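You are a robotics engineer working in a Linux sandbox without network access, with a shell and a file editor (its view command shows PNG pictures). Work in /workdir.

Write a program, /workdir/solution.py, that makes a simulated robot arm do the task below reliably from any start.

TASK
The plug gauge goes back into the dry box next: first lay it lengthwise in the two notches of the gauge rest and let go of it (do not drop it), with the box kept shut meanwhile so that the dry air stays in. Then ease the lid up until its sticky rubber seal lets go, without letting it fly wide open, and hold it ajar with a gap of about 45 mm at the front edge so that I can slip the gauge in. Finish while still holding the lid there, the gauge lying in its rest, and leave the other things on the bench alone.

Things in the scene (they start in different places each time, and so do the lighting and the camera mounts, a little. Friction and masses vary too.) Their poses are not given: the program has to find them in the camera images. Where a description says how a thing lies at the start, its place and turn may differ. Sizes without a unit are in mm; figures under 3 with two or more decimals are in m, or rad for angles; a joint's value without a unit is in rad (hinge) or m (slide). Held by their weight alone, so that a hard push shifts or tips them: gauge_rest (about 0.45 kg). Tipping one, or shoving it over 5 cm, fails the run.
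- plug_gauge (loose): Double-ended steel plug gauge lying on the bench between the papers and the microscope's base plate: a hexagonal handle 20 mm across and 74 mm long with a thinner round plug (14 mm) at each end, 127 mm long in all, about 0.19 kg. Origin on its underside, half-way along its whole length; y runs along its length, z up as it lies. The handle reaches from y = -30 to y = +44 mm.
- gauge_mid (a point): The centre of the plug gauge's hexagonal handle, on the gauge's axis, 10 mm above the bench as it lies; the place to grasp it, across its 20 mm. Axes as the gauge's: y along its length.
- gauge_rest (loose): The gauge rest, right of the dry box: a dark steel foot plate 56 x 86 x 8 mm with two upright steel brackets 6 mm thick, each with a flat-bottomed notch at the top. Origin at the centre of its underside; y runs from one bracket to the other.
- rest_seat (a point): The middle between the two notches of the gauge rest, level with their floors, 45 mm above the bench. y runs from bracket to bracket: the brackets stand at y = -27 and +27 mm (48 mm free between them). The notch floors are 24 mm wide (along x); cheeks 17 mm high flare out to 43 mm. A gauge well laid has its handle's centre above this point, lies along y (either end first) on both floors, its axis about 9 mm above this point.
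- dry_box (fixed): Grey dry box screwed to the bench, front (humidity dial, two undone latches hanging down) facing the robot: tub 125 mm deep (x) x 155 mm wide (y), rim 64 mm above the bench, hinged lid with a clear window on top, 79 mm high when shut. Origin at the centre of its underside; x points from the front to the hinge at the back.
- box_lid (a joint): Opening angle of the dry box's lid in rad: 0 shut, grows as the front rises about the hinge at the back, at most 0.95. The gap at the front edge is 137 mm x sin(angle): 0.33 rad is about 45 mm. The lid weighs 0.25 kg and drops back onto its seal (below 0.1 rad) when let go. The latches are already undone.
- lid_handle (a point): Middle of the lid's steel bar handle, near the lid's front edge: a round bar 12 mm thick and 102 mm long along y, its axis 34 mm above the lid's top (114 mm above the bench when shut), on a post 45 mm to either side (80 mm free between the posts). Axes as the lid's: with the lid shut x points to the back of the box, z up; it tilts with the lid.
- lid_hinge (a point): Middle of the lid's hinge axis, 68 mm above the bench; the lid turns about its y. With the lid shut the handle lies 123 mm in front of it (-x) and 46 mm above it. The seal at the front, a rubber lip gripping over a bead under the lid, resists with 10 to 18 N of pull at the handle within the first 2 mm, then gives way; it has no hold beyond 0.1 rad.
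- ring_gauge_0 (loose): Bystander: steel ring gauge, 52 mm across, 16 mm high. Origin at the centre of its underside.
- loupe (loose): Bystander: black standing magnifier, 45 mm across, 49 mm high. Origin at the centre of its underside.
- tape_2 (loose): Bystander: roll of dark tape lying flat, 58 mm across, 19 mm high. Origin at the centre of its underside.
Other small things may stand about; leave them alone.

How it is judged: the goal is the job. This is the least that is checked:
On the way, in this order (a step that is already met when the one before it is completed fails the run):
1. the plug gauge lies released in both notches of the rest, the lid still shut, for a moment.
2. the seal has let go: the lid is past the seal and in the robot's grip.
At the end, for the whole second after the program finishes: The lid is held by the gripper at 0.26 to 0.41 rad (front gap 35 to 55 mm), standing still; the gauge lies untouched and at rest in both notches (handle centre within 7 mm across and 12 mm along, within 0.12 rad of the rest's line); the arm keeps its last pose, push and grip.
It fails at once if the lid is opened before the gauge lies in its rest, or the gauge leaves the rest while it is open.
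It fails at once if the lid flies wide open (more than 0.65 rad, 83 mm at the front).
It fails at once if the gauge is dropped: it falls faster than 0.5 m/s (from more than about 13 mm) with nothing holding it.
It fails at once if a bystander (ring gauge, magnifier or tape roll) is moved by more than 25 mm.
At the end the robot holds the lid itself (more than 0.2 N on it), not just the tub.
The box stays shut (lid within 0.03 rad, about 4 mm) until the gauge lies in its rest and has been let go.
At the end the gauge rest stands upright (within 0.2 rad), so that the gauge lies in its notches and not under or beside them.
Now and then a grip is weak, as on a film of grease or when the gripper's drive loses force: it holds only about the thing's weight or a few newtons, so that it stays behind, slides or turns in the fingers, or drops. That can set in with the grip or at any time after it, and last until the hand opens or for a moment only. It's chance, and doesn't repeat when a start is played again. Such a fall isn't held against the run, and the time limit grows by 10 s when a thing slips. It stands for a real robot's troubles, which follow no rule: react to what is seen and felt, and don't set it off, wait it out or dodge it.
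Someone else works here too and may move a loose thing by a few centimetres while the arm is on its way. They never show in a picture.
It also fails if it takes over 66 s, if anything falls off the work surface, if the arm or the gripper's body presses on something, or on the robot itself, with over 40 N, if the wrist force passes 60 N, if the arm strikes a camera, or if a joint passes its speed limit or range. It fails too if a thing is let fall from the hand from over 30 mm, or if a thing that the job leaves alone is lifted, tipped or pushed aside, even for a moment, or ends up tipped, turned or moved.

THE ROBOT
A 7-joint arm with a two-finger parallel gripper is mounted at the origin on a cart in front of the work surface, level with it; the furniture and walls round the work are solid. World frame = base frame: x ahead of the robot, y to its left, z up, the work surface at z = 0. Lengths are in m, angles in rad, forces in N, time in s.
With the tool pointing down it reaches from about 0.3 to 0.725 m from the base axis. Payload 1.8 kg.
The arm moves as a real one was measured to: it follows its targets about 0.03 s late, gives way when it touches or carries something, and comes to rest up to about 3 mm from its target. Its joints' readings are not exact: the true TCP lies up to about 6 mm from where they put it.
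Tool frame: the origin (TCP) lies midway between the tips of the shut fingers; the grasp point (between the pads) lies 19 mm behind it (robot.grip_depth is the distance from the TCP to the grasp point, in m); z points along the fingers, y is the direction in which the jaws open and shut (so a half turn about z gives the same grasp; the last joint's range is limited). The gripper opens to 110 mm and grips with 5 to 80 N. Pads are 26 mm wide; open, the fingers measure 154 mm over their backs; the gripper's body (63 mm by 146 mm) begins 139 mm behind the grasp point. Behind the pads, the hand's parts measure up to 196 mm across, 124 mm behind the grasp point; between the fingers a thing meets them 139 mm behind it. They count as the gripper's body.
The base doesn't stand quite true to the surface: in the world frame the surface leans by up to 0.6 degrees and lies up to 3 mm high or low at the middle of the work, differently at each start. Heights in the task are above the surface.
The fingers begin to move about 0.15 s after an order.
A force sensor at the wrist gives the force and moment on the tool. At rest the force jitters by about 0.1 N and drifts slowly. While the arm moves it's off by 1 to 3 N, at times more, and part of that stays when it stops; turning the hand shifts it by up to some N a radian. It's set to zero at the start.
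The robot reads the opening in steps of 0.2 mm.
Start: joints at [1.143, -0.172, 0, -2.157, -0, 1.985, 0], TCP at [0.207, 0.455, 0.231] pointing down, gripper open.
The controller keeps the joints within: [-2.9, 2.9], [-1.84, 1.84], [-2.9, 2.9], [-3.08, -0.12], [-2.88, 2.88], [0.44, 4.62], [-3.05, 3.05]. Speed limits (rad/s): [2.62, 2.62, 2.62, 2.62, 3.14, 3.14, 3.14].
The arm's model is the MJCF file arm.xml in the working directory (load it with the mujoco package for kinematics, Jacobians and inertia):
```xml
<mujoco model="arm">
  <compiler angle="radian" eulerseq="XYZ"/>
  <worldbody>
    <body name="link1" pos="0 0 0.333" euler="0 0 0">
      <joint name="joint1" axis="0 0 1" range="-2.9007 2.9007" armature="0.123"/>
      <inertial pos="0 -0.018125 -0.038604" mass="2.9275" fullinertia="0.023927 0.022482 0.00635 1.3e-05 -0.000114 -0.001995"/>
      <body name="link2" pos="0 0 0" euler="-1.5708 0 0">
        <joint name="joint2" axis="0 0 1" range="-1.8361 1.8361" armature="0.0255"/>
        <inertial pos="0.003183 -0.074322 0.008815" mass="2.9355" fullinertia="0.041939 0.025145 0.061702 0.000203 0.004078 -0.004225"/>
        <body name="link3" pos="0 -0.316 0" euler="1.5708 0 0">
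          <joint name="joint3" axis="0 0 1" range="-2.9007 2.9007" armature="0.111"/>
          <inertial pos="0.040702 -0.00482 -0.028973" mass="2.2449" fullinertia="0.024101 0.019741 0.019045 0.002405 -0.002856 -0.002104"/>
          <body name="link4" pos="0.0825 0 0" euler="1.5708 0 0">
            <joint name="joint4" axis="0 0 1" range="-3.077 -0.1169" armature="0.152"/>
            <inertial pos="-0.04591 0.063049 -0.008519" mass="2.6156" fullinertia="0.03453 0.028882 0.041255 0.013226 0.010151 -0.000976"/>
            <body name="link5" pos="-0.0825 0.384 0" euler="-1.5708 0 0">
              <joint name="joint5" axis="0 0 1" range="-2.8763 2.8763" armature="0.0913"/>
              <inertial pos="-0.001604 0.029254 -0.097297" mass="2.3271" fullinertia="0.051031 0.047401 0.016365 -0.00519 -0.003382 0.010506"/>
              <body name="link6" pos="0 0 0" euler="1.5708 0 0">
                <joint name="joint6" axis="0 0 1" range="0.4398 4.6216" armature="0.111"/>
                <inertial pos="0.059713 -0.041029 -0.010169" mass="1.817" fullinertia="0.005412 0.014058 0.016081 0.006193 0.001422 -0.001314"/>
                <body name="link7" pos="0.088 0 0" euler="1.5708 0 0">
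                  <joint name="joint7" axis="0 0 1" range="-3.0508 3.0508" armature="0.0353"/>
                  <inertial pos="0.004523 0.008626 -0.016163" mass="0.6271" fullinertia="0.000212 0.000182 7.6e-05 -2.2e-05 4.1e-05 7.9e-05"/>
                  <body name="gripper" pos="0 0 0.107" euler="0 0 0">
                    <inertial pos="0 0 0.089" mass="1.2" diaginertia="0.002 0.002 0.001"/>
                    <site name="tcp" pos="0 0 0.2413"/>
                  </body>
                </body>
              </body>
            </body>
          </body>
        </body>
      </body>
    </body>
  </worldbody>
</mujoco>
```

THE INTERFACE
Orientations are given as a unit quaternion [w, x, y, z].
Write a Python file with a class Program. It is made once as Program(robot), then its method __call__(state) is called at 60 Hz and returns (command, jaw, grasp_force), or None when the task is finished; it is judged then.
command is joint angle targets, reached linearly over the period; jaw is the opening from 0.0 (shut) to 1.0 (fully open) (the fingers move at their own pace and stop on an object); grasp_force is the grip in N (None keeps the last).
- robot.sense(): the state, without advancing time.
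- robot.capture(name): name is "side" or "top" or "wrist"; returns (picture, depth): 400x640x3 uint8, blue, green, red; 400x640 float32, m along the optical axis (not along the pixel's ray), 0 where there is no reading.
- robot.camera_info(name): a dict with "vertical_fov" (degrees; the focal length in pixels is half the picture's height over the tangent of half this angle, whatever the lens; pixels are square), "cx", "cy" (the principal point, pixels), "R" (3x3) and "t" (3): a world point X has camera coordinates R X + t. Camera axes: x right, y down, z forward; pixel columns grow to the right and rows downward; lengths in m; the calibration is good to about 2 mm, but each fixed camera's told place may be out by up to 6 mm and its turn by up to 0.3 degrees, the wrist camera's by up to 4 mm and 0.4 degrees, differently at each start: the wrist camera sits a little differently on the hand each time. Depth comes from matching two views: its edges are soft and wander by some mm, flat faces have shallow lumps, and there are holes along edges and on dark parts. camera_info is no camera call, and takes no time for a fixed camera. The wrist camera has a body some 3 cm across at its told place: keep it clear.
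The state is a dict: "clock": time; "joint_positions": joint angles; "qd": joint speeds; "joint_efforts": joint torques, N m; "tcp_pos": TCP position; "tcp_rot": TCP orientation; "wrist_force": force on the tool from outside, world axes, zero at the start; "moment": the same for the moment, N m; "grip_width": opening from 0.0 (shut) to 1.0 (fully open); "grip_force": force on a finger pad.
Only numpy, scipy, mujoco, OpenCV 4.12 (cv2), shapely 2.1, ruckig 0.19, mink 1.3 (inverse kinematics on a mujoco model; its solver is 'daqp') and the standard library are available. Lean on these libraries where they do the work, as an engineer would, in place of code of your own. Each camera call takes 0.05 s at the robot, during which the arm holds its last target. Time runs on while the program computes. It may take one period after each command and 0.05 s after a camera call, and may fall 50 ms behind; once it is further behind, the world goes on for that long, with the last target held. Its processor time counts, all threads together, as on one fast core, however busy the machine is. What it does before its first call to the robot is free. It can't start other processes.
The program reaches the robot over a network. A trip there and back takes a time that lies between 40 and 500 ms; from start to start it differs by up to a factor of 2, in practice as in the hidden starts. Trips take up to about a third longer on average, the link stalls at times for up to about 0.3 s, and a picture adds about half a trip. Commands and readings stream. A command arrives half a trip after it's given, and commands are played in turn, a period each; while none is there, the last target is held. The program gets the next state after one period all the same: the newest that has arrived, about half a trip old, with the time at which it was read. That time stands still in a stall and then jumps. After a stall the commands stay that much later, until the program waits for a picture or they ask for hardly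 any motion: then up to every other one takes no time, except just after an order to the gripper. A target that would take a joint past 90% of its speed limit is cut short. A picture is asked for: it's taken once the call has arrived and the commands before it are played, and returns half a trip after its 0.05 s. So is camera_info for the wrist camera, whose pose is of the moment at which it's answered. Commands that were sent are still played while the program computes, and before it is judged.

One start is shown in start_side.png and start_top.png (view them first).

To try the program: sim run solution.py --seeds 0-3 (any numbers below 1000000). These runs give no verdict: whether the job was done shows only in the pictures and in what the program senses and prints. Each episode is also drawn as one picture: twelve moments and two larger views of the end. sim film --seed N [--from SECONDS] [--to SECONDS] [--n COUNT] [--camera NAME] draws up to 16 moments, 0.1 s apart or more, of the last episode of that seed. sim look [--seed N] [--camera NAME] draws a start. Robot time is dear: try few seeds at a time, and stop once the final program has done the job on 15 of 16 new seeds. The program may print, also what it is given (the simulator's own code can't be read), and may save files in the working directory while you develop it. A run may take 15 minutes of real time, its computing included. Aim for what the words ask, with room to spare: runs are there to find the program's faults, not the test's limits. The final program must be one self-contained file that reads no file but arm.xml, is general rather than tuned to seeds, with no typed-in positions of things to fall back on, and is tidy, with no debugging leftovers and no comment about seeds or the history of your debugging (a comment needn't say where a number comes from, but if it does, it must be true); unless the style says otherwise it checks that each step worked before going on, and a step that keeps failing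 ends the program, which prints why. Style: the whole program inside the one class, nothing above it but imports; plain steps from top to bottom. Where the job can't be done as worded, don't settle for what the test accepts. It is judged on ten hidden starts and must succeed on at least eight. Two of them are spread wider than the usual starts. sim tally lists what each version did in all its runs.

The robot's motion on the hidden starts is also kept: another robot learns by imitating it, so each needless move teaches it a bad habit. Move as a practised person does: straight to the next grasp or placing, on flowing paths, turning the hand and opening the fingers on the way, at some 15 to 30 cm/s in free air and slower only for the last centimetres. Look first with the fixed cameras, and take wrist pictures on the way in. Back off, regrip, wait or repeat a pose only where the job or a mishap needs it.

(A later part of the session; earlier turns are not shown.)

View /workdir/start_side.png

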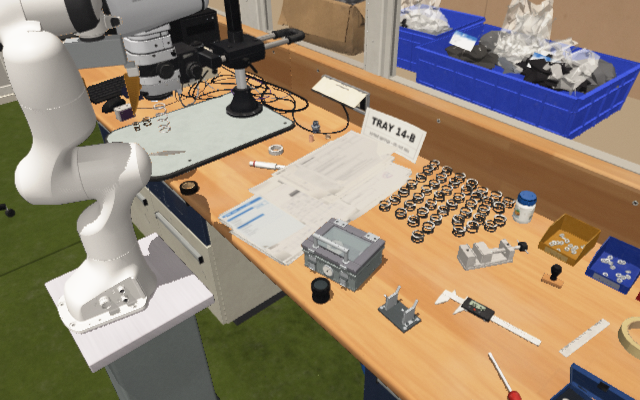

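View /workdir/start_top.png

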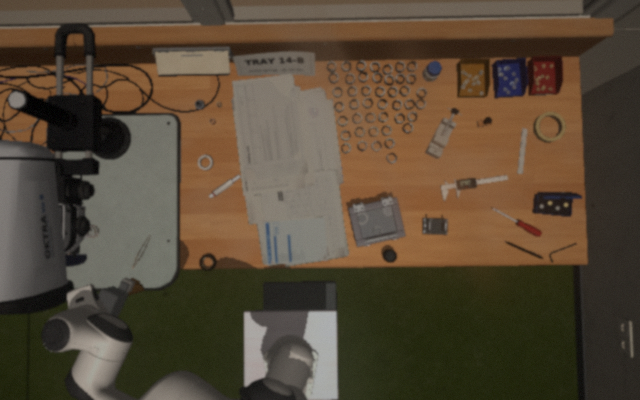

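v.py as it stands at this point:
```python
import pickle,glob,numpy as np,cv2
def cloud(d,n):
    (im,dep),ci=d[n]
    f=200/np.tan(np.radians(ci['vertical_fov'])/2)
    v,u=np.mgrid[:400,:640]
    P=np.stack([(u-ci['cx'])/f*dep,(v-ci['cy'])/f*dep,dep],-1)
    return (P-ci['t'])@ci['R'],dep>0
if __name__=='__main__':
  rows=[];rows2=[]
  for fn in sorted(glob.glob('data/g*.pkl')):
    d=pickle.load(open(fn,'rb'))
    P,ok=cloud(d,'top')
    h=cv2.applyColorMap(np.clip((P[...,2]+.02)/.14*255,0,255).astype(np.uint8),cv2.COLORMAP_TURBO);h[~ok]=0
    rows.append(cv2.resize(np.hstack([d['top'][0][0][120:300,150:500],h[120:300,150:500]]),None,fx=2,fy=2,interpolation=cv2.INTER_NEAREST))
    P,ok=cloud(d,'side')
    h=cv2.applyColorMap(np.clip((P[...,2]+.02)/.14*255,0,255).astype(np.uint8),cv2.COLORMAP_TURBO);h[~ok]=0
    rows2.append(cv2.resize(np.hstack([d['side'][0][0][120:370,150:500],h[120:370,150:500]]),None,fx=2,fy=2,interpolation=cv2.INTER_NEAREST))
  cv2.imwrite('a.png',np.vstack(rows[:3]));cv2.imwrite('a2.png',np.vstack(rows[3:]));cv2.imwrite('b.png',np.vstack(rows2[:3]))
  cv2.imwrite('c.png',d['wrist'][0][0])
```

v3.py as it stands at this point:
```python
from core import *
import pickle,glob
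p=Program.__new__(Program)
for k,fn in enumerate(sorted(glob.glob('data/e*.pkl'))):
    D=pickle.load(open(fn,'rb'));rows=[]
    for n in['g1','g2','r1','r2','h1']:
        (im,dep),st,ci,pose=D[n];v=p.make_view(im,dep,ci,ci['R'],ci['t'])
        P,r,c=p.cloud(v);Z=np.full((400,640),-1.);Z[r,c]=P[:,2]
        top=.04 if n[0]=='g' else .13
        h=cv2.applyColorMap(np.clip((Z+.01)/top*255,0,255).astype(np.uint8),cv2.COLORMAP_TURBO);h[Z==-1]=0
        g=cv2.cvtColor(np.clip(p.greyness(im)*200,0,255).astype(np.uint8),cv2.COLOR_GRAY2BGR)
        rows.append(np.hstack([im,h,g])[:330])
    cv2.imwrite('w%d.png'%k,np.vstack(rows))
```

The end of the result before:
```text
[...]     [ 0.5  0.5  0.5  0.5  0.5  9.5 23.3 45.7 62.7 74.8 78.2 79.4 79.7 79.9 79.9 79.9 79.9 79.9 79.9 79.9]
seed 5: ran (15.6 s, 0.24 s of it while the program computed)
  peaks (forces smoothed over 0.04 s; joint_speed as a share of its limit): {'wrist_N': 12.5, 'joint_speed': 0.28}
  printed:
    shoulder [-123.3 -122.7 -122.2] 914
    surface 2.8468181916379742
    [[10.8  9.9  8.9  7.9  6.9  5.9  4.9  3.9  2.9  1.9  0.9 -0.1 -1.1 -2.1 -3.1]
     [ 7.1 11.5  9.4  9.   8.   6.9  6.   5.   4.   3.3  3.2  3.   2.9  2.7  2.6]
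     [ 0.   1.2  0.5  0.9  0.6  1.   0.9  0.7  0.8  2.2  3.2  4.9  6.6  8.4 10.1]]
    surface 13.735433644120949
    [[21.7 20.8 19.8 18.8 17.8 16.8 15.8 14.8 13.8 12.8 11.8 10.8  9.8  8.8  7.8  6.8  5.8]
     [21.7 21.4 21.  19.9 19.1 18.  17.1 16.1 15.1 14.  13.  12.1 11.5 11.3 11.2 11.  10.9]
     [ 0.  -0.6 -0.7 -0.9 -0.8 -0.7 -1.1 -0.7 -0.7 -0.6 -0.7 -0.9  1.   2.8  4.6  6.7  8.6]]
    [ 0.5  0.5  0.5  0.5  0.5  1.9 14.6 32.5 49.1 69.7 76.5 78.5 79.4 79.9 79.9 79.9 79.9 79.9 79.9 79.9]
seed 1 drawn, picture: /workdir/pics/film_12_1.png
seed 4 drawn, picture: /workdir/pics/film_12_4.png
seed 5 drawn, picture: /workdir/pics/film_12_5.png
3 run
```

```bash
cd /workdir; cat > solution.py <<'E'
import cv2
import mink
import mujoco
import numpy as np
import ruckig
from scipy import ndimage, optimize
from scipy.interpolate import BSpline
from scipy.spatial.transform import Rotation


class Program:
    """Lay the plug gauge in its rest, then ease the dry box's lid up and hold it ajar.

    The steps are generators that yield once per control period. A hand pose is
    (x, y, z, yaw, pitch, roll) of the fingertips, pointing straight down when pitch and roll
    are zero. The yaw is the heading of tool x, which runs along whatever the fingers hold.
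    """

    DT = 1 / 60
    TRIES = 4
    REACH = 0.77
    JAW_SPAN = 0.110
    PAD_HALF_WIDTH = 0.013
    FINGER_LENGTH = 0.1234  # from the tip to the flat shoulder at the finger's root

    GAUGE_RADIUS = 0.010
    PLUG_RADIUS = 0.007
    GAUGE_HANDLE_HALF = 0.037
    GAUGE_ENDS = (-0.0705, 0.0565)  # along the axis, from the handle's centre
    GAUGE_BITE = 0.008  # how far the fingertips reach below the gauge's axis

    PLATE = (0.086, 0.056, 0.008)
    SEAT_HEIGHT = 0.045

    BOX = (0.125, 0.155)
    BAR_RADIUS = 0.006
    BAR_HALF = 0.051
    BAR_HEIGHT = 0.114
    BAR_FROM_HINGE = (-0.123, 0.046)
    LID_AJAR = 0.33

    def __init__(self, robot):
        cv2.setNumThreads(1)
        model = mujoco.MjModel.from_xml_path("arm.xml")
        self.arm = mink.Configuration(model)
        self.joint_limits = [mink.ConfigurationLimit(model)]
        self.hand_task = mink.FrameTask("tcp", "site", position_cost=1.0, orientation_cost=0.5)
        self.elbow_task = mink.PostureTask(model, cost=[0, 0, 0.003, 0, 0, 0, 0])
        self.elbow_task.set_target(np.zeros(7))

        self.robot = robot
        self.state = robot.sense()
        self.arm.update(np.array(self.state["joint_positions"]))
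        hand = self.arm.get_transform_frame_to_world("tcp", "site").as_matrix()
        self.pose = np.r_[hand[:3, 3], np.arctan2(hand[1, 0], hand[0, 0]), 0.0, 0.0]
        self.opening, self.grip = self.JAW_SPAN, 30.0
        self.steps = self.job()

    def __call__(self, state):
        self.state = state
        try:
            next(self.steps)
        except StopIteration:
            return None
        except RuntimeError as reason:
            print(f"Stopped: {reason}.")
            return None
        return self.arm.q, self.opening / self.JAW_SPAN, self.grip

    # ---------------------------------------------------------------- the job

    def job(self):
        self.calibrate_wrist_camera()
        self.survey_bench()

        for _ in range(self.TRIES):
            if (yield from self.pick_gauge()) and (yield from self.carry_gauge()) and (yield from self.lay_gauge()):
                break
            yield from self.find_gauge_again()
        else:
            raise RuntimeError("the gauge could not be laid in its rest")

        yield from self.go_to_lid()
        for _ in range(self.TRIES):
            if (yield from self.grasp_lid()) and (yield from self.ease_lid_open()):
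                break
            yield from self.let_go_of_lid()
        else:
            raise RuntimeError("the lid could not be held ajar")

    def survey_bench(self):
        """Rough places of the box, the rest and the gauge, from the top camera."""
        info = self.robot.camera_info("top")
        view = self.make_view(*self.robot.capture("top"), info, info["R"], info["t"])
        box, box_yaw = self.spot_box(view)
        back = self.heading(box_yaw)
        self.bar = np.r_[box, self.BAR_HEIGHT] - 0.055 * back
        self.bar_yaw = box_yaw - np.pi / 2
        rest, rest_yaw = self.spot_rest(view, box, self.heading(self.bar_yaw)[:2])
        self.seat = np.r_[rest, self.SEAT_HEIGHT]
        self.seat_yaw = self.either_way(rest_yaw, self.bar_yaw)
        gauge, self.gauge_yaw = self.spot_gauge(view, box)
        self.gauge = np.r_[gauge, self.GAUGE_RADIUS]

    def pick_gauge(self):
        """Come in over the gauge, measure it from close by and grasp the middle of its handle."""
        self.opening, self.grip = 0.085, 30.0
        yaw = self.either_way(self.gauge_yaw, (self.pose[3] + self.seat_yaw) / 2)
        over = self.place(self.gauge, yaw, up=0.060)
        way_in = [self.raised(over, 0.06), over]
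        if np.linalg.norm(over[:2] - self.pose[:2]) > 0.1:
            # The sideways part comes first: the hand starts close beside the microscope.
            way_in.insert(0, self.pose + (way_in[0] - self.pose) * [0.3, 0.6, 0.0, 0.3, 0.3, 0.3])
        else:
            way_in[0][2] = max(self.pose[2], over[2])
        yield from self.move(way_in)
        view = yield from self.look()
        if not self.measure_gauge(view, self.gauge, 0.07):
            print("The gauge is not where it was last seen.")
            return False

        self.opening = 0.038
        grasp = self.place(self.gauge, self.either_way(self.gauge_yaw, yaw), up=-self.GAUGE_BITE)
        blocked = self.pushed_up(7.0)
        yield from self.move([self.raised(grasp, 0.055), self.raised(grasp, 0.035), grasp],
                             speed=0.16, last=(0.014, 0.04), until=blocked)
        width = yield from self.close_fingers()
        if not 0.017 < width < 0.026:
            print(f"The fingers missed the gauge's handle (opening {width * 1000:.0f} mm).")
            return False
        return True

    def carry_gauge(self):
        """Carry the gauge over the box, to just short of the rest, where the camera sees the rest."""
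        short = self.place(self.seat - 0.045 * self.heading(self.seat_yaw), self.seat_yaw, up=0.095)
        start, cruise = self.pose, self.BAR_HEIGHT + 0.065
        way = [self.raised(start, 0.05)] + [start + share * (short - start) for share in (0.05, 0.45, 0.85)] + [short]
        for point in way[1:4]:
            point[2] = cruise
        yield from self.move(way, first=(0.008, 0.06), until=self.gauge_gone)
        if self.gauge_gone():
            print("The gauge slipped out of the fingers.")
            return False
        return True

    def lay_gauge(self):
        """Lower the gauge until the notches bear it, let go, and check how it lies."""
        for _ in range(self.TRIES):
            view = yield from self.look()
            if self.gauge_gone():
                print("The gauge slipped out of the fingers.")
                return False
            if not self.measure_rest(view):
                raise RuntimeError("the wrist camera does not find the gauge rest")
            held, slant = self.measure_held_gauge(view)
            laid = self.place(self.seat, self.seat_yaw, up=self.GAUGE_RADIUS)
            laid[4] = np.clip(slant, -0.35, 0.35) if abs(slant) > 0.05 else 0.0
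            laid[:3] -= self.rotation(laid) @ held

            yield from self.move([self.raised(laid, 0.070), self.raised(laid, 0.045), self.raised(laid, 0.010)],
                                 speed=0.16, last=(0.014, 0.05), through=self.raised(laid, -0.006),
                                 until=self.pushed_up(3.5, or_if=self.gauge_gone))
            view = yield from self.look()
            if self.gauge_gone() or self.held_in_notches(view):
                break
            print("The gauge is not down in both notches; lifting it to try again.")
            yield from self.move([self.raised(self.pose, 0.05), self.raised(laid, 0.075)], speed=0.16)
        else:
            raise RuntimeError("the gauge does not go into the notches")

        self.opening = 0.050
        yield from self.wait(1.5, until=lambda: self.width() > 0.044)
        view = yield from self.look(settle=0.05)
        self.measure_rest(view)
        if self.measure_gauge(view, self.seat, 0.03) and self.in_notches(self.gauge, self.gauge_yaw):
            return True
        print("The gauge does not lie properly in its rest.")
        return False

    def find_gauge_again(self):
        """After a miss or a slip: look under the hand, then from higher up along the way it came."""
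        self.opening = 0.085 if self.pose[2] > self.gauge[2] + 0.03 else 0.045
        yield from self.wait(0.3)
        here = self.place(self.pose[:3], self.pose[3])
        here[2] = max(here[2], self.gauge[2] + 0.06)
        high = self.place(np.r_[here[:2], 0.22], here[3])
        back = self.place(np.r_[(here[:2] + self.gauge[:2]) / 2, 0.22], here[3] + 0.5)
        for lookout in (here, high, back):
            yield from self.move([lookout])
            self.opening = 0.085
            view = yield from self.look(settle=0.3)
            if self.measure_gauge(view, lookout[:3], 0.20):
                return
        raise RuntimeError("the gauge is nowhere to be seen")

    def go_to_lid(self):
        """Rise out of the rest and come in over the lid's handle."""
        over = self.place(self.bar, self.bar_yaw, up=0.040)
        clear = self.place(np.r_[self.pose[:2], over[2]], self.pose[3])
        halfway = self.raised((clear + over) / 2, 0.025)
        yield from self.move([self.raised(self.pose, 0.05), clear, halfway, self.raised(over, 0.015), over],
                             first=(0.010, 0.08))

    def grasp_lid(self):
        """Measure the bar of the shut lid and take it between the pads."""
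        view = yield from self.look()
        if not self.measure_bar(view):
            raise RuntimeError("the wrist camera does not find the handle of the shut lid")
        grasp = self.place(self.bar, self.bar_yaw, up=-self.robot.grip_depth)
        self.grip = 60.0
        yield from self.move([self.raised(grasp, min(0.045, self.pose[2] - grasp[2])), self.raised(grasp, 0.025), grasp],
                             speed=0.14, last=(0.008, 0.05), until=self.pushed_up(8.0))
        width = yield from self.close_fingers()
        if not 0.009 < width < 0.016:
            print(f"The fingers missed the lid's handle (opening {width * 1000:.0f} mm).")
            return False
        return True

    def ease_lid_open(self):
        """Swing the hand about the hinge, slowly until past the seal, and check the lid's angle."""
        pull = self.state["wrist_force"]

        def trouble():
            return self.bar_gone() or np.linalg.norm(self.state["wrist_force"] - pull) > 35.0

        angle = 0.0
        for _ in range(self.TRIES):
            yield from self.move(self.lid_arc(self.LID_AJAR - angle), speed=0.08,
                                 first=(0.020, 0.025) if angle < 0.1 else None, until=trouble)
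            view = yield from self.look(settle=0.25)
            angle = None if trouble() else self.measure_lid_angle(view)
            if angle is None:
                print("The lid's handle slipped in the fingers or would not come.")
                return False
            if abs(angle - self.LID_AJAR) < 0.025:
                print(f"The gauge lies in its rest and the lid is held {137 * np.sin(angle):.0f} mm ajar.")
                return True
        return False

    def let_go_of_lid(self):
        """After a miss or a slip: lower the lid if it is still held, and open the hand over the bar."""
        if not self.bar_gone():
            yield from self.move(self.lid_arc(self.pose[5]), speed=0.06, until=self.pushed_up(8.0))
        self.opening = 0.050
        yield from self.wait(1.5, until=lambda: self.width() > 0.044)
        if self.pose[2] < self.bar[2] + 0.015:
            yield from self.move([self.place(self.bar, self.bar_yaw, up=0.020)], speed=0.14)

    # ---------------------------------------------------------------- feeling

    def width(self):
        return self.state["grip_width"] * self.JAW_SPAN

    def gauge_gone(self):
        return self.width() < 0.011

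    def bar_gone(self):
        return self.width() < 0.008

    def pushed_up(self, newtons, or_if=lambda: False):
        """A test for the hand meeting something below it, against the force felt now."""
        free = self.state["wrist_force"][2]
        return lambda: self.state["wrist_force"][2] - free > newtons or or_if()

    def close_fingers(self):
        """Shut the fingers and return the opening at which they come to rest."""
        start, widths = self.width(), []
        self.opening = 0.0

        def resting():
            if not widths or self.state["clock"] > widths[-1][0]:
                widths.append((self.state["clock"], self.width()))
            return len(widths) > 6 and start - self.width() > 0.003 and widths[-6][1] - self.width() < 0.0005

        yield from self.wait(2.0, until=resting)
        return self.width()

    # ---------------------------------------------------------------- moving

    def wait(self, seconds, until=lambda: False):
        for _ in range(round(seconds / self.DT)):
            if until():
                return
            yield

    def move(self, points, speed=0.28, first=None, last=None, through=None, until=lambda: False):
        """Follow a smooth curve shaped by the poses and ending in the last one.

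        first and last are (length, speed) of slower stretches at its ends; through is a pose to
        which the hand then feels its way. The hand brakes as soon as until() holds.
        """
        points = np.vstack([self.pose, *points])
        degree = min(len(points) - 1, 3)
        knots = np.r_[np.zeros(degree), np.linspace(0, 1, len(points) - degree + 1), np.ones(degree)]
        path = BSpline(knots, points, degree)(np.linspace(0, 1, 400))
        if through is not None:
            path = np.vstack([path, through])
        strides = np.linalg.norm(np.diff(path, axis=0) * [1, 1, 1, 0.15, 0.2, 0.2], axis=1)
        along = np.r_[0, np.cumsum(strides + 1e-9)]

        length, stretches = along[399], []
        if first and first[0] < length / 2:
            stretches.append(first)
        if last and last[0] < length / 2:
            stretches += [(length - last[0], speed), (length, last[1])]
        else:
            stretches.append((length, speed))
        if through is not None:
            stretches.append((along[-1], 0.018))

        timer, wish, step = ruckig.Ruckig(1, self.DT), ruckig.InputParameter(1), ruckig.OutputParameter(1)
        wish.max_acceleration, wish.max_jerk = [0.7], [5.0]
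        braking = False
        for (end, pace), (_, next_pace) in zip(stretches, stretches[1:] + [(None, 0.0)]):
            wish.target_position, wish.target_velocity, wish.max_velocity = [end], [min(pace, next_pace)], [pace]
            working = True
            while working:
                if not braking and until():
                    braking = True
                    wish.control_interface, wish.target_velocity = ruckig.ControlInterface.Velocity, [0.0]
                    wish.max_acceleration, wish.max_jerk = [1.2], [20.0]
                working = timer.update(wish, step) == ruckig.Result.Working
                step.pass_to_input(wish)
                self.aim(np.array([np.interp(step.new_position[0], along, axis) for axis in path.T]))
                yield
            if braking:
                return

    def aim(self, pose):
        self.pose = pose
        target = mink.SE3.from_rotation_and_translation(mink.SO3.from_matrix(self.rotation(pose)), pose[:3])
        self.hand_task.set_target(target)
        speeds = mink.solve_ik(self.arm, [self.hand_task, self.elbow_task], self.DT, "daqp",
                               damping=1e-5, limits=self.joint_limits)
        self.arm.integrate_inplace(speeds, self.DT)

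    def hinge(self):
        return self.bar - self.BAR_FROM_HINGE[0] * self.heading(self.bar_yaw + np.pi / 2) - [0, 0, self.BAR_FROM_HINGE[1]]

    def lid_arc(self, swing):
        """Poses that turn the hand with the lid, from where it is, by the given angle."""
        arc = []
        for angle in np.linspace(0, swing, 10)[1:]:
            turn = Rotation.from_rotvec(-angle * self.heading(self.bar_yaw))
            arc.append(np.r_[self.hinge() + turn.apply(self.pose[:3] - self.hinge()), self.pose[3:] - [0, 0, angle]])
        return arc

    @staticmethod
    def rotation(pose):
        return Rotation.from_euler("ZYX", pose[3:] + [0, 0, np.pi]).as_matrix()

    @staticmethod
    def place(point, yaw, up=0.0):
        return np.array([point[0], point[1], point[2] + up, yaw, 0.0, 0.0])

    @staticmethod
    def raised(pose, up):
        return pose + [0, 0, up, 0, 0, 0]

    @staticmethod
    def heading(yaw):
        return np.array([np.cos(yaw), np.sin(yaw), 0.0])

    @staticmethod
    def either_way(yaw, near):
        """The yaw or its half turn, whichever is closer to near."""
        return near + (yaw - near + np.pi / 2) % np.pi - np.pi / 2

    # ---------------------------------------------------------------- cameras

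    def hand_frame(self):
        return Rotation.from_quat(self.state["tcp_rot"], scalar_first=True).as_matrix(), self.state["tcp_pos"]

    def calibrate_wrist_camera(self):
        """Find the camera's place on the hand, corrected by where it sees the open fingers."""
        picture, depth = self.robot.capture("wrist")
        self.lens = self.robot.camera_info("wrist")
        turn, tip = self.hand_frame()
        self.mount_R, self.mount_t = self.lens["R"] @ turn, self.lens["R"] @ tip + self.lens["t"]
        x, y, z = self.make_view(picture, depth, self.lens, self.mount_R, self.mount_t)["points"].T
        errors = []
        for side in (-1, 1):
            out = side * y - self.width() / 2
            flank = (abs(z + 0.070) < 0.030) & (abs(x - self.PAD_HALF_WIDTH) < 0.008) & (abs(out - 0.009) < 0.003)
            pad = (abs(z + 0.040) < 0.030) & (abs(x) < 0.007) & (abs(out) < 0.008)
            shoulder = (abs(z + self.FINGER_LENGTH) < 0.011) & (abs(x) < 0.007) & (abs(out - 0.0075) < 0.003)
            if min(flank.sum(), pad.sum(), shoulder.sum()) < 30:
                raise RuntimeError("the wrist camera does not see the fingers")
            errors.append([np.median(x[flank]) - self.PAD_HALF_WIDTH, side * np.median(out[pad]),
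                           np.median(z[shoulder]) + self.FINGER_LENGTH])
        self.mount_t = self.mount_t + self.mount_R @ np.mean(errors, axis=0)

    def look(self, settle=0.1):
        """Take a wrist picture. The view's points leave out the hand; "in_hand" has them in tool axes."""
        yield from self.wait(settle)
        picture, depth = self.robot.capture("wrist")
        self.state = self.robot.sense()
        turn, tip = self.hand_frame()
        R = self.mount_R @ turn.T
        view = self.make_view(picture, depth, self.lens, R, self.mount_t - R @ tip)
        in_hand = (view["points"] - tip) @ turn
        x, y, z = in_hand.T
        own = np.zeros(depth.shape, np.uint8)
        own[view["pixels"]] = (z < -0.10) | ((z < 0.002) & (abs(x) < 0.019) & (abs(y) > self.width() / 2 - 0.002))
        free = cv2.dilate(own, np.ones((5, 5)))[view["pixels"]] == 0
        view.update(points=view["points"][free], in_hand=in_hand[free],
                    pixels=tuple(index[free] for index in view["pixels"]))
        return view

    @staticmethod
    def make_view(picture, depth, info, R, t):
        """A picture's 3D points, and its greyness (blue over red), which tells steel from wood even in shadow."""
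        focal = picture.shape[0] / 2 / np.tan(np.radians(info["vertical_fov"]) / 2)
        K = np.array([[focal, 0, info["cx"]], [0, focal, info["cy"]], [0, 0, 1]])
        rows, cols = np.nonzero(depth > 0)
        z = depth[rows, cols]
        points = (np.c_[(cols - K[0, 2]) * z / focal, (rows - K[1, 2]) * z / focal, z] - t) @ R
        grey = (picture[..., 0] + np.float32(2)) / (picture[..., 2] + np.float32(2))
        return {"points": points, "pixels": (rows, cols), "grey": grey, "projection": K @ np.c_[R, t]}

    @staticmethod
    def level_map(view, image, centre, height, half, cell):
        """An image resampled on a level square round the centre; rows run along x, columns along y."""
        count = round(half / cell)
        plane = np.array([[0, cell, centre[0] - count * cell], [cell, 0, centre[1] - count * cell], [0, 0, height], [0, 0, 1]])
        return cv2.warpPerspective(image, view["projection"] @ plane, (2 * count + 1,) * 2,
                                   flags=cv2.INTER_LINEAR | cv2.WARP_INVERSE_MAP)

    @staticmethod
    def best_match(grid, centre, cell, score, allowed, turns=36):
        """Turn a level map through half a circle; return (score, place, yaw) of the best match.

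        score() rates each cell of a map for a thing lying along its first axis.
        """
        mid = len(grid) // 2
        u, v = np.mgrid[-mid:mid + 1, -mid:mid + 1].astype(np.float32)
        best = (-np.inf, None, None)
        for yaw in np.arange(turns) * np.pi / turns:
            cos, sin = np.float32(np.cos(yaw)), np.float32(np.sin(yaw))
            dx, dy = cos * u - sin * v, sin * u + cos * v
            x, y = centre[0] + dx * cell, centre[1] + dy * cell
            turned = cv2.remap(grid, dy + mid, dx + mid, cv2.INTER_LINEAR, borderMode=cv2.BORDER_REPLICATE)
            rating = np.where(allowed(x, y), score(turned), -np.inf)
            at = np.unravel_index(rating.argmax(), rating.shape)
            if rating[at] > best[0]:
                best = (rating[at], np.array([x[at], y[at]], float), yaw)
        return best

    @staticmethod
    def ridge(grid, cells):
        """How far each cell stands out from both of its neighbours so many cells to the sides."""
        return grid - np.maximum(np.roll(grid, cells, axis=1), np.roll(grid, -cells, axis=1))

    def plate_score(self, grid, cell):
        """How far a patch of the size of the rest's foot plate stands out from a border round it."""
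        inner = [2 * int(size / cell / 2 - 0.25) + 1 for size in self.PLATE[1::-1]]
        outer = [size + 2 * round(0.012 / cell) for size in inner]
        inside = cv2.blur(grid, inner)
        return (inside - cv2.blur(grid, outer)) / (1 - np.prod(inner) / np.prod(outer))

    # ---------------------------------------------------------------- rough places, from above

    def spot_box(self, view):
        """The box is the raised patch whose outline best fits its size; its front faces the robot."""
        points = view["points"]
        near = (points[:, 0] > 0.25) & (np.hypot(points[:, 0], points[:, 1]) < self.REACH + 0.1)
        height = points[:, 2] - np.median(points[near & (abs(points[:, 2]) < 0.04), 2])
        raised = near & (height > 0.055) & (height < 0.14)
        mask = np.zeros(view["grey"].shape, np.uint8)
        mask[view["pixels"]] = raised
        mask = cv2.morphologyEx(cv2.morphologyEx(mask, cv2.MORPH_CLOSE, np.ones((3, 3))), cv2.MORPH_OPEN, np.ones((15, 15)))
        count, labels = cv2.connectedComponents(mask)
        fits = []
        for label in range(1, count):
            patch = points[raised & (labels[view["pixels"]] == label), :2]
            centre, sides, degrees = cv2.minAreaRect(patch.astype(np.float32))
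            yaw = np.radians(degrees) + (np.pi / 2 if sides[0] > sides[1] else 0.0)
            fits.append((np.abs(np.sort(sides) - self.BOX).sum(), centre, self.either_way(yaw, 0.0)))
        if not fits or min(fits)[0] > 0.07:
            raise RuntimeError("the top camera does not find the dry box")
        return np.array(min(fits)[1]), min(fits)[2]

    def spot_rest(self, view, box, right):
        """The rest is a grey plate with wood round it, to the right of the box."""
        centre, cell = box + 0.2 * right, 0.003
        grey = self.level_map(view, np.minimum(view["grey"], 0.85), centre, 0.015, 0.22, cell)
        score, place, yaw = self.best_match(
            grey, centre, cell, lambda grid: self.plate_score(grid, cell),
            lambda x, y: ((x - box[0]) * right[0] + (y - box[1]) * right[1] > 0.10)
            & (np.hypot(x - centre[0], y - centre[1]) < 0.17) & (np.hypot(x, y) < self.REACH))
        if score < 0.12:
            raise RuntimeError("the top camera does not find the gauge rest")
        return place, yaw

    def spot_gauge(self, view, box):
        """The gauge is a grey stripe with wood on both sides, somewhere in reach to the left of the box."""
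        centre, cell = np.array([self.REACH / 2, box[1] + self.REACH / 2]), 0.004
        grey = self.level_map(view, np.minimum(view["grey"], 0.95), centre, 0.012, 0.48, cell)
        bench = np.zeros(view["grey"].shape, np.float32)
        bench[view["pixels"]] = abs(view["points"][:, 2]) > 0.06
        grey[self.level_map(view, bench, centre, 0.012, 0.48, cell) > 0.5] = 0.95
        score, place, yaw = self.best_match(
            grey, centre, cell, lambda grid: cv2.blur(np.maximum(self.ridge(cv2.blur(grid, (3, 1)), 5), 0), (1, 29)),
            lambda x, y: (y > box[1] + 0.1) & (np.hypot(x, y) < self.REACH), turns=24)
        if score < 0.10:
            raise RuntimeError("the top camera does not find the gauge")
        return place, yaw

    # ---------------------------------------------------------------- exact places, from the wrist

    def measure_gauge(self, view, near, radius):
        """Find the lying gauge as a ridge in the heights, and update its handle's centre and yaw."""
        points = view["points"]
        cell, count = 0.002, round((radius + 0.075) / 0.002)
        index = np.rint((points[:, :2] - near[:2]) / cell).astype(int) + count
        keep = ((index >= 0) & (index <= 2 * count)).all(axis=1) & (points[:, 2] < self.BAR_HEIGHT - 0.004)
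        points, index = points[keep], index[keep]
        heights = np.full((2 * count + 1,) * 2, -np.inf, np.float32)
        np.maximum.at(heights, tuple(index.T), points[:, 2].astype(np.float32))
        nearest = ndimage.distance_transform_edt(np.isinf(heights), return_distances=False, return_indices=True)
        heights = cv2.medianBlur(np.maximum(heights[tuple(nearest)], -0.02), 3)

        def score(grid):
            crest = cv2.erode(grid, np.ones((1, 3)))
            return cv2.blur(np.clip((self.ridge(grid, 8) + crest - grid) / 0.012, 0, 1), (1, 61))

        rating, place, yaw = self.best_match(heights, near, cell, score,
                                             lambda x, y: np.hypot(x - near[0], y - near[1]) < radius)
        if rating < 0.45:
            return False
        for _ in range(2):
            ahead, left = self.heading(yaw), self.heading(yaw + np.pi / 2)
            u, v, z = ((points - np.r_[place, 0]) @ np.c_[ahead, left, [0, 0, 1]]).T
            fit = self.fit_gauge_profile(u[abs(v) < 0.004], z[abs(v) < 0.004], 0.03)
            if fit is None:
                return False
            middle, axis_height, slope = fit
            top = (abs(u - middle) < 0.054) & (abs(v) < 0.013) & (abs(z - axis_height - slope * (u - middle) - 0.008) < 0.005)
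            if top.sum() < 100:
                return False
            turn, shift = np.polyfit(u[top] - middle, v[top], 1)
            place, yaw = place + (middle * ahead + shift * left)[:2], yaw + turn
        self.gauge, self.gauge_yaw = np.r_[place, axis_height], yaw
        return True

    def fit_gauge_profile(self, u, z, leeway):
        """Fit the gauge's outline to heights z along its crest: (handle's centre, axis height there, slope)."""
        bins = np.rint(u / 0.001).astype(int)
        labels, counts = np.unique(bins[abs(u) < 0.08 + leeway], return_counts=True)
        if len(labels) < 40:
            return None
        u, z = labels * 0.001, np.array(ndimage.median(z, bins + 1000, labels + 1000))
        core = abs(u) < 0.05
        if core.sum() < 20:
            return None
        slope = stats.siegelslopes(z[core], u[core]).slope
        stretch = np.hypot(1, slope)
        best = (np.inf, None)
        for way in (-1, 1):
            for middle in np.arange(-leeway, leeway, 0.001):
                s = way * (u - middle) * stretch
                on = (s > self.GAUGE_ENDS[0]) & (s < self.GAUGE_ENDS[1])
                if on.sum() < 35:
                    continue
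                axis = z - stretch * np.where(abs(s) < self.GAUGE_HANDLE_HALF, self.GAUGE_RADIUS, self.PLUG_RADIUS)
                line = np.array([slope, np.median((axis - slope * (u - middle))[on])])
                good = on & (abs(axis - np.polyval(line, u - middle)) < 0.004)
                if good.sum() < 30:
                    continue
                line = np.polyfit(u[good] - middle, axis[good], 1)
                miss = np.minimum(abs(axis - np.polyval(line, u - middle)) / 0.004, 1)
                cost = (miss[on] - 0.7).sum()
                if cost < best[0]:
                    best = (cost, (middle, line[1], line[0]))
        return best[1]

    def measure_held_gauge(self, view):
        """The handle's centre in tool axes, and the pitch of the hand that would level the gauge."""
        x, y, z = view["in_hand"][abs(view["in_hand"][:, 1]) < 0.004].T
        fit = self.fit_gauge_profile(x, -z, 0.03)
        if fit is None:
            raise RuntimeError("the gauge cannot be made out in the fingers")
        return np.array([fit[0], 0.0, -fit[1]]), np.arctan(fit[2])

    def measure_rest(self, view):
        """Fit the outline of the rest's foot plate against the wood, and update its seat and yaw."""
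        points, grey = view["points"], view["grey"][view["pixels"]]
        near = np.hypot(*(points[:, :2] - self.seat[:2]).T) < 0.11
        flat = near & (abs(points[:, 2]) < 0.02)
        if flat.sum() < 2000:
            return False
        bench = np.median(points[flat, 2])
        height = points[:, 2] - bench
        wood = np.median(grey[flat & (abs(height) < 0.003)])
        seen = (height > -0.01) & (height < 0.048)
        steel = np.zeros(view["grey"].shape, np.float32)
        steel[view["pixels"]] = seen * np.clip((grey - (wood + 0.92) / 2) / 0.12, -1, 1)

        centre, level = self.seat[:2], bench + 0.75 * self.PLATE[2]
        rating, place, yaw = self.best_match(
            self.level_map(view, steel, centre, level, 0.13, 0.002), centre, 0.002, lambda grid: self.plate_score(grid, 0.002),
            lambda x, y: np.hypot(x - centre[0], y - centre[1]) < 0.07)
        if rating < 0.4:
            return False

        fine = cv2.GaussianBlur(self.level_map(view, steel, place, level, 0.07, 0.001), (0, 0), 1.0)
        length, width = 500 * self.PLATE[0], 500 * self.PLATE[1]
        edge = np.array([(side * length, v, side, 0) for side in (-1, 1) for v in np.arange(2 - width, width - 1)]
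                        + [(u, side * width, 0, side) for side in (-1, 1) for u in np.arange(2 - length, length - 1)])
        probes = np.array([edge[:, :2] + gap * edge[:, 2:] for gap in (-1.5, 1.5)])

        def mismatch(guess):
            cos, sin = np.cos(yaw + guess[2] / length), np.sin(yaw + guess[2] / length)
            cells = probes @ [[cos, sin], [-sin, cos]] + guess[:2] + len(fine) // 2
            inside, outside = ndimage.map_coordinates(fine, cells.transpose(2, 0, 1), order=1)
            return np.mean(outside - inside)

        guess = optimize.minimize(mismatch, np.zeros(3), method="Nelder-Mead",
                                  options={"initial_simplex": 2 * np.eye(4, 3) - 0.5, "xatol": 0.05}).x
        self.seat = np.r_[place + guess[:2] / 1000, bench + self.SEAT_HEIGHT]
        self.seat_yaw = self.either_way(yaw + guess[2] / length, self.seat_yaw)
        return True

    def held_in_notches(self, view):
        held, slant = self.measure_held_gauge(view)
        turn, tip = self.hand_frame()
        return (self.measure_rest(view) and abs(slant - self.pose[4]) < 0.12
                and self.in_notches(tip + turn @ held, self.pose[3]))

    def in_notches(self, centre, yaw):
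        offset = centre - self.seat
        return (abs(offset @ self.heading(self.seat_yaw)) < 0.008
                and abs(offset @ self.heading(self.seat_yaw + np.pi / 2)) < 0.0055
                and abs(offset[2] - self.GAUGE_RADIUS) < 0.005
                and abs(self.either_way(yaw, self.seat_yaw) - self.seat_yaw) < 0.10)

    def measure_bar(self, view):
        """Fit a line to the top of the shut lid's bar, and update the bar's middle and yaw."""
        points = view["points"]
        points = points[(np.hypot(*(points[:, :2] - self.bar[:2]).T) < 0.085) & (abs(points[:, 2] - self.BAR_HEIGHT - 0.005) < 0.016)]
        if len(points) < 300:
            return False
        crest = points[abs(points[:, 2] - np.percentile(points[:, 2], 70)) < 0.004]
        dx, dy, *through = cv2.fitLine(crest[:, :2].astype(np.float32) * 1000, cv2.DIST_HUBER, 0, 0.01, 0.001).ravel()
        yaw = self.either_way(np.arctan2(dy, dx), self.bar_yaw)
        ahead, through = self.heading(yaw), np.r_[through, 0] / 1000
        u, v = (crest - through) @ ahead, (crest - through) @ self.heading(yaw + np.pi / 2)
        on = abs(v) < 0.003
        if on.sum() < 100 or np.ptp(u[on]) < 0.05 or abs(yaw - self.bar_yaw) > 0.3:
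            return False
        self.bar = through + (np.percentile(u[on], 99.5) - self.BAR_HALF) * ahead
        self.bar[2], self.bar_yaw = np.median(crest[on, 2]) - self.BAR_RADIUS, yaw
        return True

    def measure_lid_angle(self, view):
        """The lid's angle, from where its bar sits in the fingers; None if it is not well between them."""
        x, y, z = view["in_hand"].T
        crest = (abs(x - 0.032) < 0.012) & (abs(y) < 0.003) & (abs(z + 0.020) < 0.025)
        if crest.sum() < 20 or np.median(z[crest]) + self.BAR_RADIUS > -0.004:
            return None
        turn, tip = self.hand_frame()
        bar = tip + turn @ [0, 0, np.median(z[crest]) + self.BAR_RADIUS] - self.hinge()
        front = -bar @ self.heading(self.bar_yaw + np.pi / 2)
        return np.arctan2(bar[2], front) - np.arctan2(self.BAR_FROM_HINGE[1], -self.BAR_FROM_HINGE[0])
E
sed -i 's/from scipy import ndimage, optimize/from scipy import ndimage, optimize, stats/' solution.py
cat > t2.py <<'E'
from solution import *
import pickle,glob,time
np.set_printoptions(precision=4,suppress=True,linewidth=150)
class R:
    grip_depth=.0189
    def __init__(s,D):s.D=D;s.n='start'
    def sense(s):return s.D[s.n][1]
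    def capture(s,n):return s.D[s.n][0] if n=='wrist' else (s.D[n]['picture'],s.D[n]['depth'])
    def camera_info(s,n):return s.D[s.n][2] if n=='wrist' else dict(vertical_fov=44.2337,cx=314.71,cy=201.283,R=s.D[n]['R'],t=s.D[n]['t'])
def run(g):
    try:
        while 1:next(g)
    except StopIteration as e:return e.value
for fn in sorted(glob.glob('data/e*.pkl')):
    r=R(pickle.load(open(fn,'rb')));p=Program(r);t=time.time();p.calibrate_wrist_camera();t1=time.time();p.survey_bench();print(t1-t,time.time()-t1,p.gauge,p.gauge_yaw,p.seat,p.seat_yaw,p.bar,p.bar_yaw)
    for n in['g1','g2','r1','r2','h1']:
        r.n=n;t=time.time();v=run(p.look());t1=time.time()
        if n[0]=='g':print(n,p.measure_gauge(v,p.gauge,.07),p.gauge,p.gauge_yaw,end='')
        if n[0]=='r':print(n,p.measure_rest(v),p.seat,p.seat_yaw,end='')
        if n[0]=='h':print(n,p.measure_bar(v),p.bar,p.bar_yaw,end='')
        print('  t %.3f %.3f'%(t1-t,time.time()-t1))
# top detectors on stills
d=pickle.load(open(sorted(glob.glob('data/g*'))[0],'rb'))
from v import cloud
for n in('top','side'):
  P,ok=cloud(d,n);P=P[ok]
  for x in np.arange(.3,.8,.1):
    print(n,'%.1f'%x,[round(float(np.percentile(np.r_[P[(abs(P[:,0]-x)<.04)&(abs(P[:,2]-z)<.05)&(P[:,1]>.3),1],[1]*20],3)),3) for z in(.15,.25,.35,.45,.55,.65)])
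E
OMP_NUM_THREADS=1 python t2.py
```

```text
0.04032635688781738 0.10843825340270996 [0.5304 0.2237 0.01  ] 1.9634954084936205 [ 0.4004 -0.4587  0.045 ] -1.6580627893946134 [ 0.3701 -0.2434  0.114 ] -1.488597451953059
g1 True [0.5334 0.2237 0.0109] 1.960690265376507  t 0.040 0.062
g2 True [0.533  0.2225 0.0111] 1.9622886145968346  t 0.035 0.087
r1 True [ 0.4092 -0.47    0.0488] -1.6386520204951078  t 0.035 0.029
r2 True [ 0.4082 -0.47    0.0492] -1.638198693299111  t 0.034 0.042
h1 True [ 0.3823 -0.2575  0.116 ] -1.3230900764465332  t 0.031 0.009
0.03146052360534668 0.11616230010986328 [0.577  0.3159 0.01  ] 0.0 [ 0.5034 -0.4603  0.045 ] -2.0071286397934784 [ 0.4366 -0.2671  0.114 ] -1.7548409981436563
g1 True [0.596  0.3067 0.0143] 0.011546408566565393  t 0.045 0.083
g2 True [0.596  0.3077 0.0143] 0.022406715980481627  t 0.036 0.093
r1 True [ 0.5018 -0.4618  0.0448] -1.9777873309910206  t 0.028 0.043
r2 True [ 0.5008 -0.463   0.0456] -1.9766213628683422  t 0.033 0.043
h1 True [ 0.4355 -0.2714  0.1116] -1.7630176862054547  t 0.034 0.010
0.036232709884643555 0.12254595756530762 [0.447  0.2697 0.01  ] 0.916297857297023 [ 0.4482 -0.4754  0.045 ] -1.919862177193763 [ 0.4046 -0.294   0.114 ] -1.582890939727437
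g1 True [0.4328 0.2955 0.0078] 0.926050671617241  t 0.053 0.086
g2 True [0.4341 0.297  0.0079] 0.979533861797725  t 0.031 0.093
r1 True [ 0.4516 -0.4703  0.0424] -1.8759083122341256  t 0.036 0.044
r2 True [ 0.4502 -0.4713  0.0438] -1.8724758182001002  t 0.037 0.031
h1 True [ 0.408  -0.2877  0.1104] -1.5082428455352783  t 0.028 0.007
top 0.3 [0.651, 0.417, 0.403, 0.401, 0.441, 0.52]
top 0.4 [0.617, 0.573, 0.569, 0.529, 0.527, 0.544]
top 0.5 [0.627, 0.573, 0.574, 0.545, 0.541, 0.564]
top 0.6 [0.589, 0.553, 0.557, 0.56, 0.556, 0.581]
top 0.7 [0.579, 0.54, 0.546, 0.593, 0.595, 1.0]
side 0.3 [0.572, 0.411, 0.396, 0.407, 0.435, 1.0]
side 0.4 [0.617, 0.56, 0.575, 0.525, 0.518, 1.0]
side 0.5 [0.624, 0.565, 0.588, 0.535, 0.524, 1.0]
side 0.6 [1.0, 0.536, 0.549, 0.551, 0.539, 1.0]
side 0.7 [0.58, 0.522, 0.525, 0.578, 0.587, 1.0]
```

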